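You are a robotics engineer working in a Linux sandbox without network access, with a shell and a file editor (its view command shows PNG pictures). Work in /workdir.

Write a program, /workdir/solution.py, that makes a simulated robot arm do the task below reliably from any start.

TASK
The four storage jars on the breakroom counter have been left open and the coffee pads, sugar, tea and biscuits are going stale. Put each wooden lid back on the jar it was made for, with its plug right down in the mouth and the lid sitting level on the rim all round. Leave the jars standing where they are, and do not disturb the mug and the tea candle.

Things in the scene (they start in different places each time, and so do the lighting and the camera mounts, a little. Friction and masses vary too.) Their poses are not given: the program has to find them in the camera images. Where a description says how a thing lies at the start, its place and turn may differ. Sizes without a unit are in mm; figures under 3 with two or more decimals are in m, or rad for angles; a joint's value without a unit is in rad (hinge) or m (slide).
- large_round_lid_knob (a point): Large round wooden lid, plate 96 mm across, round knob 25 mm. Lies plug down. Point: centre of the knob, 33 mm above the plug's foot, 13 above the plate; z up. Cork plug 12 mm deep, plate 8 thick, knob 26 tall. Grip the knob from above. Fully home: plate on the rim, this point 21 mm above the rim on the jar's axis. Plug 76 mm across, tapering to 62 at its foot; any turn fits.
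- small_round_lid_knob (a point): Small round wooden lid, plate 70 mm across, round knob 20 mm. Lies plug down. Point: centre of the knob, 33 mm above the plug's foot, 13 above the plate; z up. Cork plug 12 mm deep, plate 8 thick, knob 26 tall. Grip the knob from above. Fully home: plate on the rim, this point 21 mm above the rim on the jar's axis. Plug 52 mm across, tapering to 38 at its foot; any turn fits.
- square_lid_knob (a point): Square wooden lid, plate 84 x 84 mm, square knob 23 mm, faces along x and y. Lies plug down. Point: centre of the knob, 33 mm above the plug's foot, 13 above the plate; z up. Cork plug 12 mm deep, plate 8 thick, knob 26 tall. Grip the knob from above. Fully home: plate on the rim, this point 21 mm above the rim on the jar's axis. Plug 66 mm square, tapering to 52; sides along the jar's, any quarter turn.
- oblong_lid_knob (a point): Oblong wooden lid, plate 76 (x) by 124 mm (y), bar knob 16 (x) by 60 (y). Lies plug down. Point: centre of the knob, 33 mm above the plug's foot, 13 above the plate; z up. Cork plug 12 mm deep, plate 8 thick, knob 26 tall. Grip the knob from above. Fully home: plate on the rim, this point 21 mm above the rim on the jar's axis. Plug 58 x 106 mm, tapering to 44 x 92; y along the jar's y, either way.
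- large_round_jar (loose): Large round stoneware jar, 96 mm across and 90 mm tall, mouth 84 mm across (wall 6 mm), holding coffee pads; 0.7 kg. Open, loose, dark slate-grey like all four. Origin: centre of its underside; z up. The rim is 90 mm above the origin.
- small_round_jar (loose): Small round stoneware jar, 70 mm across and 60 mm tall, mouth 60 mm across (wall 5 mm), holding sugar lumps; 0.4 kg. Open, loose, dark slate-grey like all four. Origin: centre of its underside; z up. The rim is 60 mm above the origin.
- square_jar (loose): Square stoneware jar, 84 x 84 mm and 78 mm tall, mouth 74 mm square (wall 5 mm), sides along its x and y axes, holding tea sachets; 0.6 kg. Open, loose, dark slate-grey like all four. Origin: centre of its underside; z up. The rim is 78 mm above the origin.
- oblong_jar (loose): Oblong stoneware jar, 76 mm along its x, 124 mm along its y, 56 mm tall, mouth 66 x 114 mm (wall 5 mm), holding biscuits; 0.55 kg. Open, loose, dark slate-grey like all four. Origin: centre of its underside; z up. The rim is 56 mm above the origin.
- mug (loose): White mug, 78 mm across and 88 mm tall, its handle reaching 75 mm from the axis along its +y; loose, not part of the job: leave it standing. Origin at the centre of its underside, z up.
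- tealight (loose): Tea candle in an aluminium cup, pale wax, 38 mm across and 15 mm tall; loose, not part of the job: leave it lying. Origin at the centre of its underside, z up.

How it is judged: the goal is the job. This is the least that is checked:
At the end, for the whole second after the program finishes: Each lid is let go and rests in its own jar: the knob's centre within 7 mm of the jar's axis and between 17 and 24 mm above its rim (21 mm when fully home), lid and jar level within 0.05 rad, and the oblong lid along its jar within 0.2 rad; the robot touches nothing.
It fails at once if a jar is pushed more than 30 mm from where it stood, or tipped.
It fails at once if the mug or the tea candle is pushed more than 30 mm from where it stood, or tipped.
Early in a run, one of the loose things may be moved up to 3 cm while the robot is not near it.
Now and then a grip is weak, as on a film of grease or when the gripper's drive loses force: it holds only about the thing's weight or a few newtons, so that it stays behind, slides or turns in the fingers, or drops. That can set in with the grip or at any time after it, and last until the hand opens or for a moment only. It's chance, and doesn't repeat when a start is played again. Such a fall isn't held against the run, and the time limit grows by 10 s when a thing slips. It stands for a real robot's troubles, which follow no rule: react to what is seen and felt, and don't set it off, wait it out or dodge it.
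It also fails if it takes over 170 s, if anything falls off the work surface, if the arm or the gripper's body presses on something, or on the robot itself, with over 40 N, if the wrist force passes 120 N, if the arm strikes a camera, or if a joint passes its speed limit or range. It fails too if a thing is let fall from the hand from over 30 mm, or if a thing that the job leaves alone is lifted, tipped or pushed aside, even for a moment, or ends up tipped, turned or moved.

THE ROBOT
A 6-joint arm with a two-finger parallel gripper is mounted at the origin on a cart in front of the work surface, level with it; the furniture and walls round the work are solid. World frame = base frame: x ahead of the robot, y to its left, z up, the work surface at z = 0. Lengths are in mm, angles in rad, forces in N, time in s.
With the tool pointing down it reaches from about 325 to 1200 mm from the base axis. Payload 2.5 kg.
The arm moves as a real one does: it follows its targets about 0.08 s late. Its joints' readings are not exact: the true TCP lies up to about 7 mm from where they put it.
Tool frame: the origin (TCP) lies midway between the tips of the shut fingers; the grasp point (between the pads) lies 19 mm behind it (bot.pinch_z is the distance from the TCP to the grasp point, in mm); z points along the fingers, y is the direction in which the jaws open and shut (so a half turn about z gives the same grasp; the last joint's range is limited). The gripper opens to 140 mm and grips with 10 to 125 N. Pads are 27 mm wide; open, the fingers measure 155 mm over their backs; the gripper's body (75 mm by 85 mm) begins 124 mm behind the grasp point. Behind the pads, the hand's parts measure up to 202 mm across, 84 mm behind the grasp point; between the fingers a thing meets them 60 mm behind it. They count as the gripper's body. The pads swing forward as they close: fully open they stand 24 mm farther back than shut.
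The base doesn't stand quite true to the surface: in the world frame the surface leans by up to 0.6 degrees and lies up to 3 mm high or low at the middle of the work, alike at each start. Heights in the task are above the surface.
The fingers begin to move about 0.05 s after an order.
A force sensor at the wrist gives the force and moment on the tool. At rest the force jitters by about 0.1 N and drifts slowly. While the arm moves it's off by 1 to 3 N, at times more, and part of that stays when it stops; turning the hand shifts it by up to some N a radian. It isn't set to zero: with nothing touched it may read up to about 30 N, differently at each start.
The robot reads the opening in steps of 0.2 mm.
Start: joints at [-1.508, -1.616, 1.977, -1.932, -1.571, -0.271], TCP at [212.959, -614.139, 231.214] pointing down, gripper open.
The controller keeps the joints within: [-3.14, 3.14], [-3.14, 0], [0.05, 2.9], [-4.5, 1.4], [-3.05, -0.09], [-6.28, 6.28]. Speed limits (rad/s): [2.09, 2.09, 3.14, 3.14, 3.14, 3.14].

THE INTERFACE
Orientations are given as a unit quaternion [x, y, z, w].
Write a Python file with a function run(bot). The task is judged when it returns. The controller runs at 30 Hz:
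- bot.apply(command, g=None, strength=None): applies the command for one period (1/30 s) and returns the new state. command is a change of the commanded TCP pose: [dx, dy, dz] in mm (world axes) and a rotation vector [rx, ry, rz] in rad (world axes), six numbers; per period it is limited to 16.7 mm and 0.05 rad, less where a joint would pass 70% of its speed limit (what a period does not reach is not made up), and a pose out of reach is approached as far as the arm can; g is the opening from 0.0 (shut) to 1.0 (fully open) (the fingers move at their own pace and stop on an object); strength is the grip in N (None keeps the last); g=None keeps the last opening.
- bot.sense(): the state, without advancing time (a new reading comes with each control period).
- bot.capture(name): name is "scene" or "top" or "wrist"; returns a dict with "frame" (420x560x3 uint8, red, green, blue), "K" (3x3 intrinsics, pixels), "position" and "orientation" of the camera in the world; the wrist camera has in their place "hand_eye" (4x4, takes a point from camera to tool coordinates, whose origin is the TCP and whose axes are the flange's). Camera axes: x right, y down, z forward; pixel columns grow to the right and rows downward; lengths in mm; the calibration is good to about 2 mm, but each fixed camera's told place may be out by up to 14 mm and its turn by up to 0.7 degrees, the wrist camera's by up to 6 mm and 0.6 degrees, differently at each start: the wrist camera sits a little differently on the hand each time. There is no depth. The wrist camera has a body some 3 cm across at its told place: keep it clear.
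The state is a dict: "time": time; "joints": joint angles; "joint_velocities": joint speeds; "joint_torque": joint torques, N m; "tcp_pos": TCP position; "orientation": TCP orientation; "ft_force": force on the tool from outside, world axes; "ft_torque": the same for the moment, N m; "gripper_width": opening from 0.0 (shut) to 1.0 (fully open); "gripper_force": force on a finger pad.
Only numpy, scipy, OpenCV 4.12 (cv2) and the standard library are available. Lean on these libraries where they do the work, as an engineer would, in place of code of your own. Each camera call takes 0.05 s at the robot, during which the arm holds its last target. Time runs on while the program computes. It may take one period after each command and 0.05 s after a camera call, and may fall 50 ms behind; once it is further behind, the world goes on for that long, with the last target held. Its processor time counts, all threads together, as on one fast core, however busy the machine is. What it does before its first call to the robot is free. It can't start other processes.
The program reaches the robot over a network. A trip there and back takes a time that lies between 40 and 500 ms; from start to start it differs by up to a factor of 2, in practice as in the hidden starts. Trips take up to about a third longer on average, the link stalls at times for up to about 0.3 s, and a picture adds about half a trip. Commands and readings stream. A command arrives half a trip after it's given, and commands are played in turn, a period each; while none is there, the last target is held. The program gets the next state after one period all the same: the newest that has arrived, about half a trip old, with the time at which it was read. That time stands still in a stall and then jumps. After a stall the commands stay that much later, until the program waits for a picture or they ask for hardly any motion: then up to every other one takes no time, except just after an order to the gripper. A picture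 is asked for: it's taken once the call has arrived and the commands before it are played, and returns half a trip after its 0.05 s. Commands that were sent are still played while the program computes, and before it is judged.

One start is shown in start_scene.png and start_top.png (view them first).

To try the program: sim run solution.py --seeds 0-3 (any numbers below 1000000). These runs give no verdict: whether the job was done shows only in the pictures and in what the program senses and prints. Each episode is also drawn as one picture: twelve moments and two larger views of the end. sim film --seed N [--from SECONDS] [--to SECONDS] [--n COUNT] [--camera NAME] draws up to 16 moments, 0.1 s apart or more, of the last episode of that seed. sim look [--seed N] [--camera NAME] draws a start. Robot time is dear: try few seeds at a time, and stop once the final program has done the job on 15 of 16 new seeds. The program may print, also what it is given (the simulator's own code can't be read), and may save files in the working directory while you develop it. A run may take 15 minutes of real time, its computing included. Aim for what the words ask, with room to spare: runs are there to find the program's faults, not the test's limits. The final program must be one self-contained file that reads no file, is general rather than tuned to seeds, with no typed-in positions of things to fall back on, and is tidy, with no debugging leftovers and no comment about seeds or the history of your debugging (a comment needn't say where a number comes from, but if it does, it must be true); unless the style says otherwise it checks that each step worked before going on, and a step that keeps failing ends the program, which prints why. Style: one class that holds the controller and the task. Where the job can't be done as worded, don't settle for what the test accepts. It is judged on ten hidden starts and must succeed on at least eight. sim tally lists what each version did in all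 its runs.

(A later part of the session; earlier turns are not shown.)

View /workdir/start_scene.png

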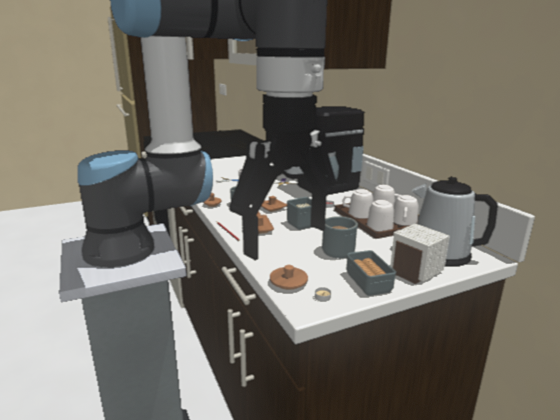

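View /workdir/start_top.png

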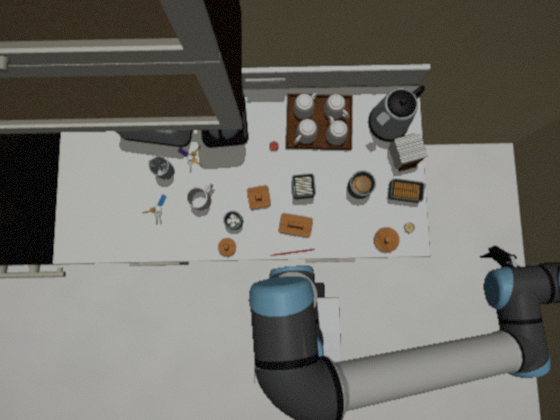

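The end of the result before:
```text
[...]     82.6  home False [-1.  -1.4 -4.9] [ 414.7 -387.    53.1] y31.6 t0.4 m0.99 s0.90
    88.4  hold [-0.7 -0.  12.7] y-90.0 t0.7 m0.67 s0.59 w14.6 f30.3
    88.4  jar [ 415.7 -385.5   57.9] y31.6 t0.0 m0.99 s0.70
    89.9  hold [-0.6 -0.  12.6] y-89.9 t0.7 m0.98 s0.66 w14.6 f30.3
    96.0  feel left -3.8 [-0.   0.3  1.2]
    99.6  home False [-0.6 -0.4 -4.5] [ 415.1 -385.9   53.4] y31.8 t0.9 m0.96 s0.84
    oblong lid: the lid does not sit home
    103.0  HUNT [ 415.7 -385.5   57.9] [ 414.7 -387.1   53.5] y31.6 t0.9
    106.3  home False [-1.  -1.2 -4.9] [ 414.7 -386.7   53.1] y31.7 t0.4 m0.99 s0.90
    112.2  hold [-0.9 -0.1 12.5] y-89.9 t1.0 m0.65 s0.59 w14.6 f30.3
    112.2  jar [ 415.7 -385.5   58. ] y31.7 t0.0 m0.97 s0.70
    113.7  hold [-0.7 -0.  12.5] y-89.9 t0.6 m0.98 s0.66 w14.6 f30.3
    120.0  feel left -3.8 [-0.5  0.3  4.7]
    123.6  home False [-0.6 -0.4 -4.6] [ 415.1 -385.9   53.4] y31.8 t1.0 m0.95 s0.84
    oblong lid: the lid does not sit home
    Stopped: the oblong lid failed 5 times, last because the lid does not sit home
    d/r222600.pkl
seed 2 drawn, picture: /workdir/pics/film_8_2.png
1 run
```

```bash
cd /workdir; cat > show.py <<'E'
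import pickle,sys,cv2,numpy as np
sh=pickle.load(open(sys.argv[1],'rb'))[0]
idx=range(int(sys.argv[2]),int(sys.argv[3])); I=[]
for i in idx:
    if i>=len(sh): break
    im=np.ascontiguousarray(sh[i][0]['frame'][...,::-1]); cv2.putText(im,'%d t%.1f'%(i,sh[i][2]),(5,410),0,.7,(0,255,255),2); I.append(im)
while len(I)%3: I.append(I[0]*0)
cv2.imwrite('d/z.png',np.vstack([np.hstack(I[i:i+3]) for i in range(0,len(I),3)]))
E
python3 show.py d/r222600.pkl 0 9; python3 -c "
import pickle,numpy as np
np.set_printoptions(linewidth=200,precision=2,suppress=True)
l=pickle.load(open('d/r222600.pkl','rb'))[1]
print(l[(l[:,0]>9)&(l[:,0]<13)][::3][:,[0,3,6,7,8,9,10,11,12]])
print(l[(l[:,0]>17.5)&(l[:,0]<25.5)][::4][:,[0,3,6,7,8,9,10,11,12]])"
```

View /workdir/d/z.png

```text
[[  9.18 135.   135.     0.2    0.17  -0.21  42.     0.    42.  ]
 [  9.28 135.   134.1    0.04  -0.14  -0.02  42.     0.    42.  ]
 [  9.38 135.   128.49  -0.14  -0.16   0.05  42.     0.    42.  ]
 [  9.49 135.   117.01  -0.04  -0.05  -0.02  42.     0.    42.  ]
 [  9.57 134.87 102.8   -0.05  -0.24   0.18  42.     0.    42.  ]
 [  9.69 132.15  88.5    0.27  -0.29   0.82  42.     0.    42.  ]
 [  9.78 125.03  74.29  -0.63  -0.46   0.78  42.     0.    42.  ]
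 [  9.89 111.31  62.81  -0.1   -0.15  -0.13  42.     0.    42.  ]
 [  9.99  97.02  57.2   -0.72   0.46   0.85  42.     0.    42.  ]
 [ 10.09  82.69  56.3    0.35  -0.39   0.45  42.     0.    42.  ]
 [ 10.18  71.35  56.3   -0.21   0.01  -0.43  42.     0.    42.  ]
 [ 10.28  61.32  56.3   -0.18  -0.26  -1.17  42.     0.    42.  ]
 [ 10.38  56.79  50.3   -0.45   0.21  -0.48  42.     0.    42.  ]
 [ 10.48  56.22  41.3   -0.3   -0.02  -0.15  42.     0.    42.  ]
 [ 10.59  56.27  32.3   -0.27  -0.08   0.13  42.     0.    42.  ]
 [ 10.68  53.55  29.99   0.06   0.46   0.81  42.     0.    42.  ]
 [ 10.78  45.32  23.22  -0.14  -0.07  -0.94  42.     0.    42.  ]
 [ 10.89  36.8   20.3   -0.28   0.14   0.69  42.     0.    42.  ]
 [ 10.98  31.63  20.3   -0.17   0.12  -0.21  42.     0.    42.  ]
 [ 11.08  27.47  20.3   -0.29  -0.03   1.32  42.     0.    42.  ]
 [ 11.19  21.15  20.3   -0.49  -0.08  -0.64  42.     0.    42.  ]
 [ 11.28  20.23  20.3   -0.39   0.22   0.22  42.     0.    42.  ]
 [ 11.39  20.26  20.3   -0.42  -0.08   0.19  42.     0.    30.55]
 [ 11.49  20.3   20.3   -0.43   0.02   0.17  42.     0.    19.09]
 [ 11.57  20.3   20.3   -0.24  -0.14   0.24  42.     0.     7.64]
 [ 11.69  20.3   20.3   -0.31  -0.14   0.25  34.94   0.     0.  ]
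 [ 11.77  20.3   20.3   -0.36   0.05   0.18  26.21   0.     0.  ]
 [ 11.88  20.46  20.3    0.3    0.58   2.08  14.62  29.72   0.  ]
 [ 11.99  20.47  20.33  -0.42   0.22   2.95  14.62  29.91   0.  ]
 [ 12.08  20.47  22.44  -0.39   0.21   3.04  14.62  29.91   0.  ]
 [ 12.18  20.48  30.29  -0.35   0.27   2.92  14.62  29.91   0.  ]
 [ 12.29  20.47  43.48  -0.22   0.3    2.48  14.62  29.9    0.  ]
 [ 12.39  20.94  58.13  -0.3   -0.04  -1.57  14.62  29.57   0.  ]
 [ 12.49  25.19  72.77   0.01  -0.76  -2.48  14.62  29.57   0.  ]
 [ 12.59  35.31  87.41  -0.41  -0.66  -2.47  14.62  29.57   0.  ]
 [ 12.69  49.27 102.05  -0.18  -0.44  -0.69  14.62  29.58   0.  ]
 [ 12.78  62.74 116.59   0.54   0.9   -1.02  14.62  29.58   0.  ]
 [ 12.89  78.64 128.34  -0.6    0.92  -1.51  14.62  29.58   0.  ]
 [ 12.98  92.06 134.08   0.18  -0.91  -1.29  14.62  29.58   0.  ]]
[[ 17.71 134.89 135.     0.26  -0.47  -0.45  14.62  29.58   0.  ]
 [ 17.84 134.9  135.    -0.12   0.29   0.07  14.62  29.58   0.  ]
 [ 17.98 134.9  126.9   -0.15   0.25   0.06  14.62  29.58   0.  ]
 [ 18.12 134.9  126.9    0.06   0.22   0.09  14.62  29.58   0.  ]
 [ 18.25 132.83 126.72   0.34   0.3    1.83  14.62  29.58   0.  ]
 [ 18.38 126.9  119.43   0.02   0.13  -0.1   14.62  29.58   0.  ]
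 [ 18.52 126.75 118.71  -0.22   0.44   0.26  14.62  29.58   0.  ]
 [ 18.65 124.09 118.15   0.04   0.12   1.01  14.62  29.58   0.  ]
 [ 18.77 119.07 111.82  -0.     0.85  -0.36  14.62  29.58   0.  ]
 [ 18.92 118.54 110.55  -0.18   0.39   0.53  14.62  29.58   0.  ]
 [ 18.97 118.31 110.31  -0.17   0.73   1.05  14.62  29.58   0.  ]
 [ 19.17 111.36 107.31  -0.31   0.36  -0.03  14.62  29.58   0.  ]
 [ 19.32 110.56 102.59  -0.01   0.32   0.53  14.62  29.58   0.  ]
 [ 19.44 110.35 102.41   0.08   0.18   0.2   14.62  29.58   0.  ]
 [ 19.58 107.11 101.02  -0.31  -0.15   0.19  14.62  29.58   0.  ]
 [ 19.71 102.55  94.98  -0.23  -0.04   0.01  14.62  29.58   0.  ]
 [ 19.83 102.19  94.25  -0.16   0.09   0.34  14.62  29.58   0.  ]
 [ 19.98  98.26  92.61  -0.12  -0.09   0.34  14.62  29.58   0.  ]
 [ 20.09  94.76  87.06  -0.37   0.29  -0.17  14.62  29.58   0.  ]
 [ 20.25  93.78  86.01  -0.13   0.2    0.49  14.62  29.58   0.  ]
 [ 20.38  89.8   83.58  -0.11   0.15  -0.16  14.62  29.58   0.  ]
 [ 20.52  86.5   79.25  -0.3    0.12  -0.07  14.62  29.58   0.  ]
 [ 20.65  85.4   77.91  -0.12   0.44   0.81  14.62  29.58   0.  ]
 [ 20.77  81.65  74.59  -0.08   0.46  -0.06  14.62  29.58   0.  ]
 [ 20.92  78.39  74.16  -0.13   0.21   0.21  14.62  29.58   0.  ]
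 [ 21.03  77.2   74.16  -0.07   0.63   0.82  14.62  29.58   0.  ]
 [ 21.18  74.22  73.58  -0.48   0.28   0.15  14.62  29.58   0.  ]
 [ 21.32  74.04  73.03  -0.27   0.16   0.49  14.62  29.58   0.  ]
 [ 21.44  74.06  73.03  -0.24   0.12   0.24  14.62  29.58   0.  ]
 [ 21.58  73.17  72.4   -0.41   0.09   0.2   14.62  29.58   0.  ]
 [ 21.72  72.93  71.94  -0.18   0.     0.64  14.62  29.58   0.  ]
 [ 21.85  72.88  71.93  -0.13  -0.09   0.67  14.62  29.58   0.  ]
 [ 21.98  72.1   71.25  -0.07  -0.19   0.46  14.62  29.58   0.  ]
 [ 22.1   71.84  70.85  -0.09  -0.09   0.36  14.62  29.58   0.  ]
 [ 22.24  71.71  70.82   0.09  -0.17   0.42  14.62  29.58   0.  ]
 [ 22.36  71.08  70.21  -0.03   0.     0.38  14.62  29.58   0.  ]
 [ 22.51  70.75  69.77  -0.15  -0.11   0.48  14.62  29.58   0.  ]
 [ 22.64  70.55  69.67  -0.09  -0.15   0.7   14.62  29.58   0.  ]
 [ 22.77  69.94  69.09  -0.21  -0.23   0.5   14.62  29.58   0.  ]
 [ 22.91  69.66  68.69  -0.28   0.02   0.46  14.62  29.58   0.  ]
 [ 23.05  69.36  68.54  -0.34   0.06   0.44  14.62  29.58   0.  ]
 [ 23.18  68.82  67.94  -0.07   0.08   0.6   14.62  29.58   0.  ]
 [ 23.32  68.56  67.6   -0.22   0.12   0.68  14.62  29.58   0.  ]
 [ 23.43  68.33  67.38  -0.19   0.11   0.55  14.62  29.58   0.  ]
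 [ 23.57  67.77  66.87  -0.17   0.1    0.7   14.62  29.58   0.  ]
 [ 23.72  67.46  66.51  -0.35   0.09   0.65  14.62  29.58   0.  ]
 [ 23.84  67.12  66.47  -0.29  -0.03   0.75  14.62  29.58   0.  ]
 [ 23.96  66.73  66.47  -0.42   0.49   3.97  14.62  29.9    0.  ]
 [ 24.11  66.71  66.72  -0.65   1.25   6.47  14.62  30.11  42.  ]
 [ 24.23  66.72  66.72  -0.61   1.03   6.24  14.62  30.11  42.  ]
 [ 24.38  66.76  66.72  -0.14   0.05   1.23  15.46  13.56  42.  ]
 [ 24.52  66.74  66.72  -0.21   0.21   1.78  41.83   0.    42.  ]
 [ 24.64  66.72  68.78  -0.18   0.13   1.84  42.     0.    42.  ]
 [ 24.76  66.72  80.18  -0.21   0.17   1.81  42.     0.    42.  ]
 [ 24.91  66.86  98.5   -0.21   0.37   1.42  42.     0.    42.  ]
 [ 25.04  70.92 117.24  -0.68   0.64  -0.03  42.     0.    42.  ]
 [ 25.18  85.52 131.1    0.47   0.71   0.6   42.     0.    42.  ]
 [ 25.31 103.02 134.97  -0.09   0.46   0.46  42.     0.    42.  ]
 [ 25.44 121.16 135.    -0.27  -0.01   1.59  42.     0.    42.  ]]
```

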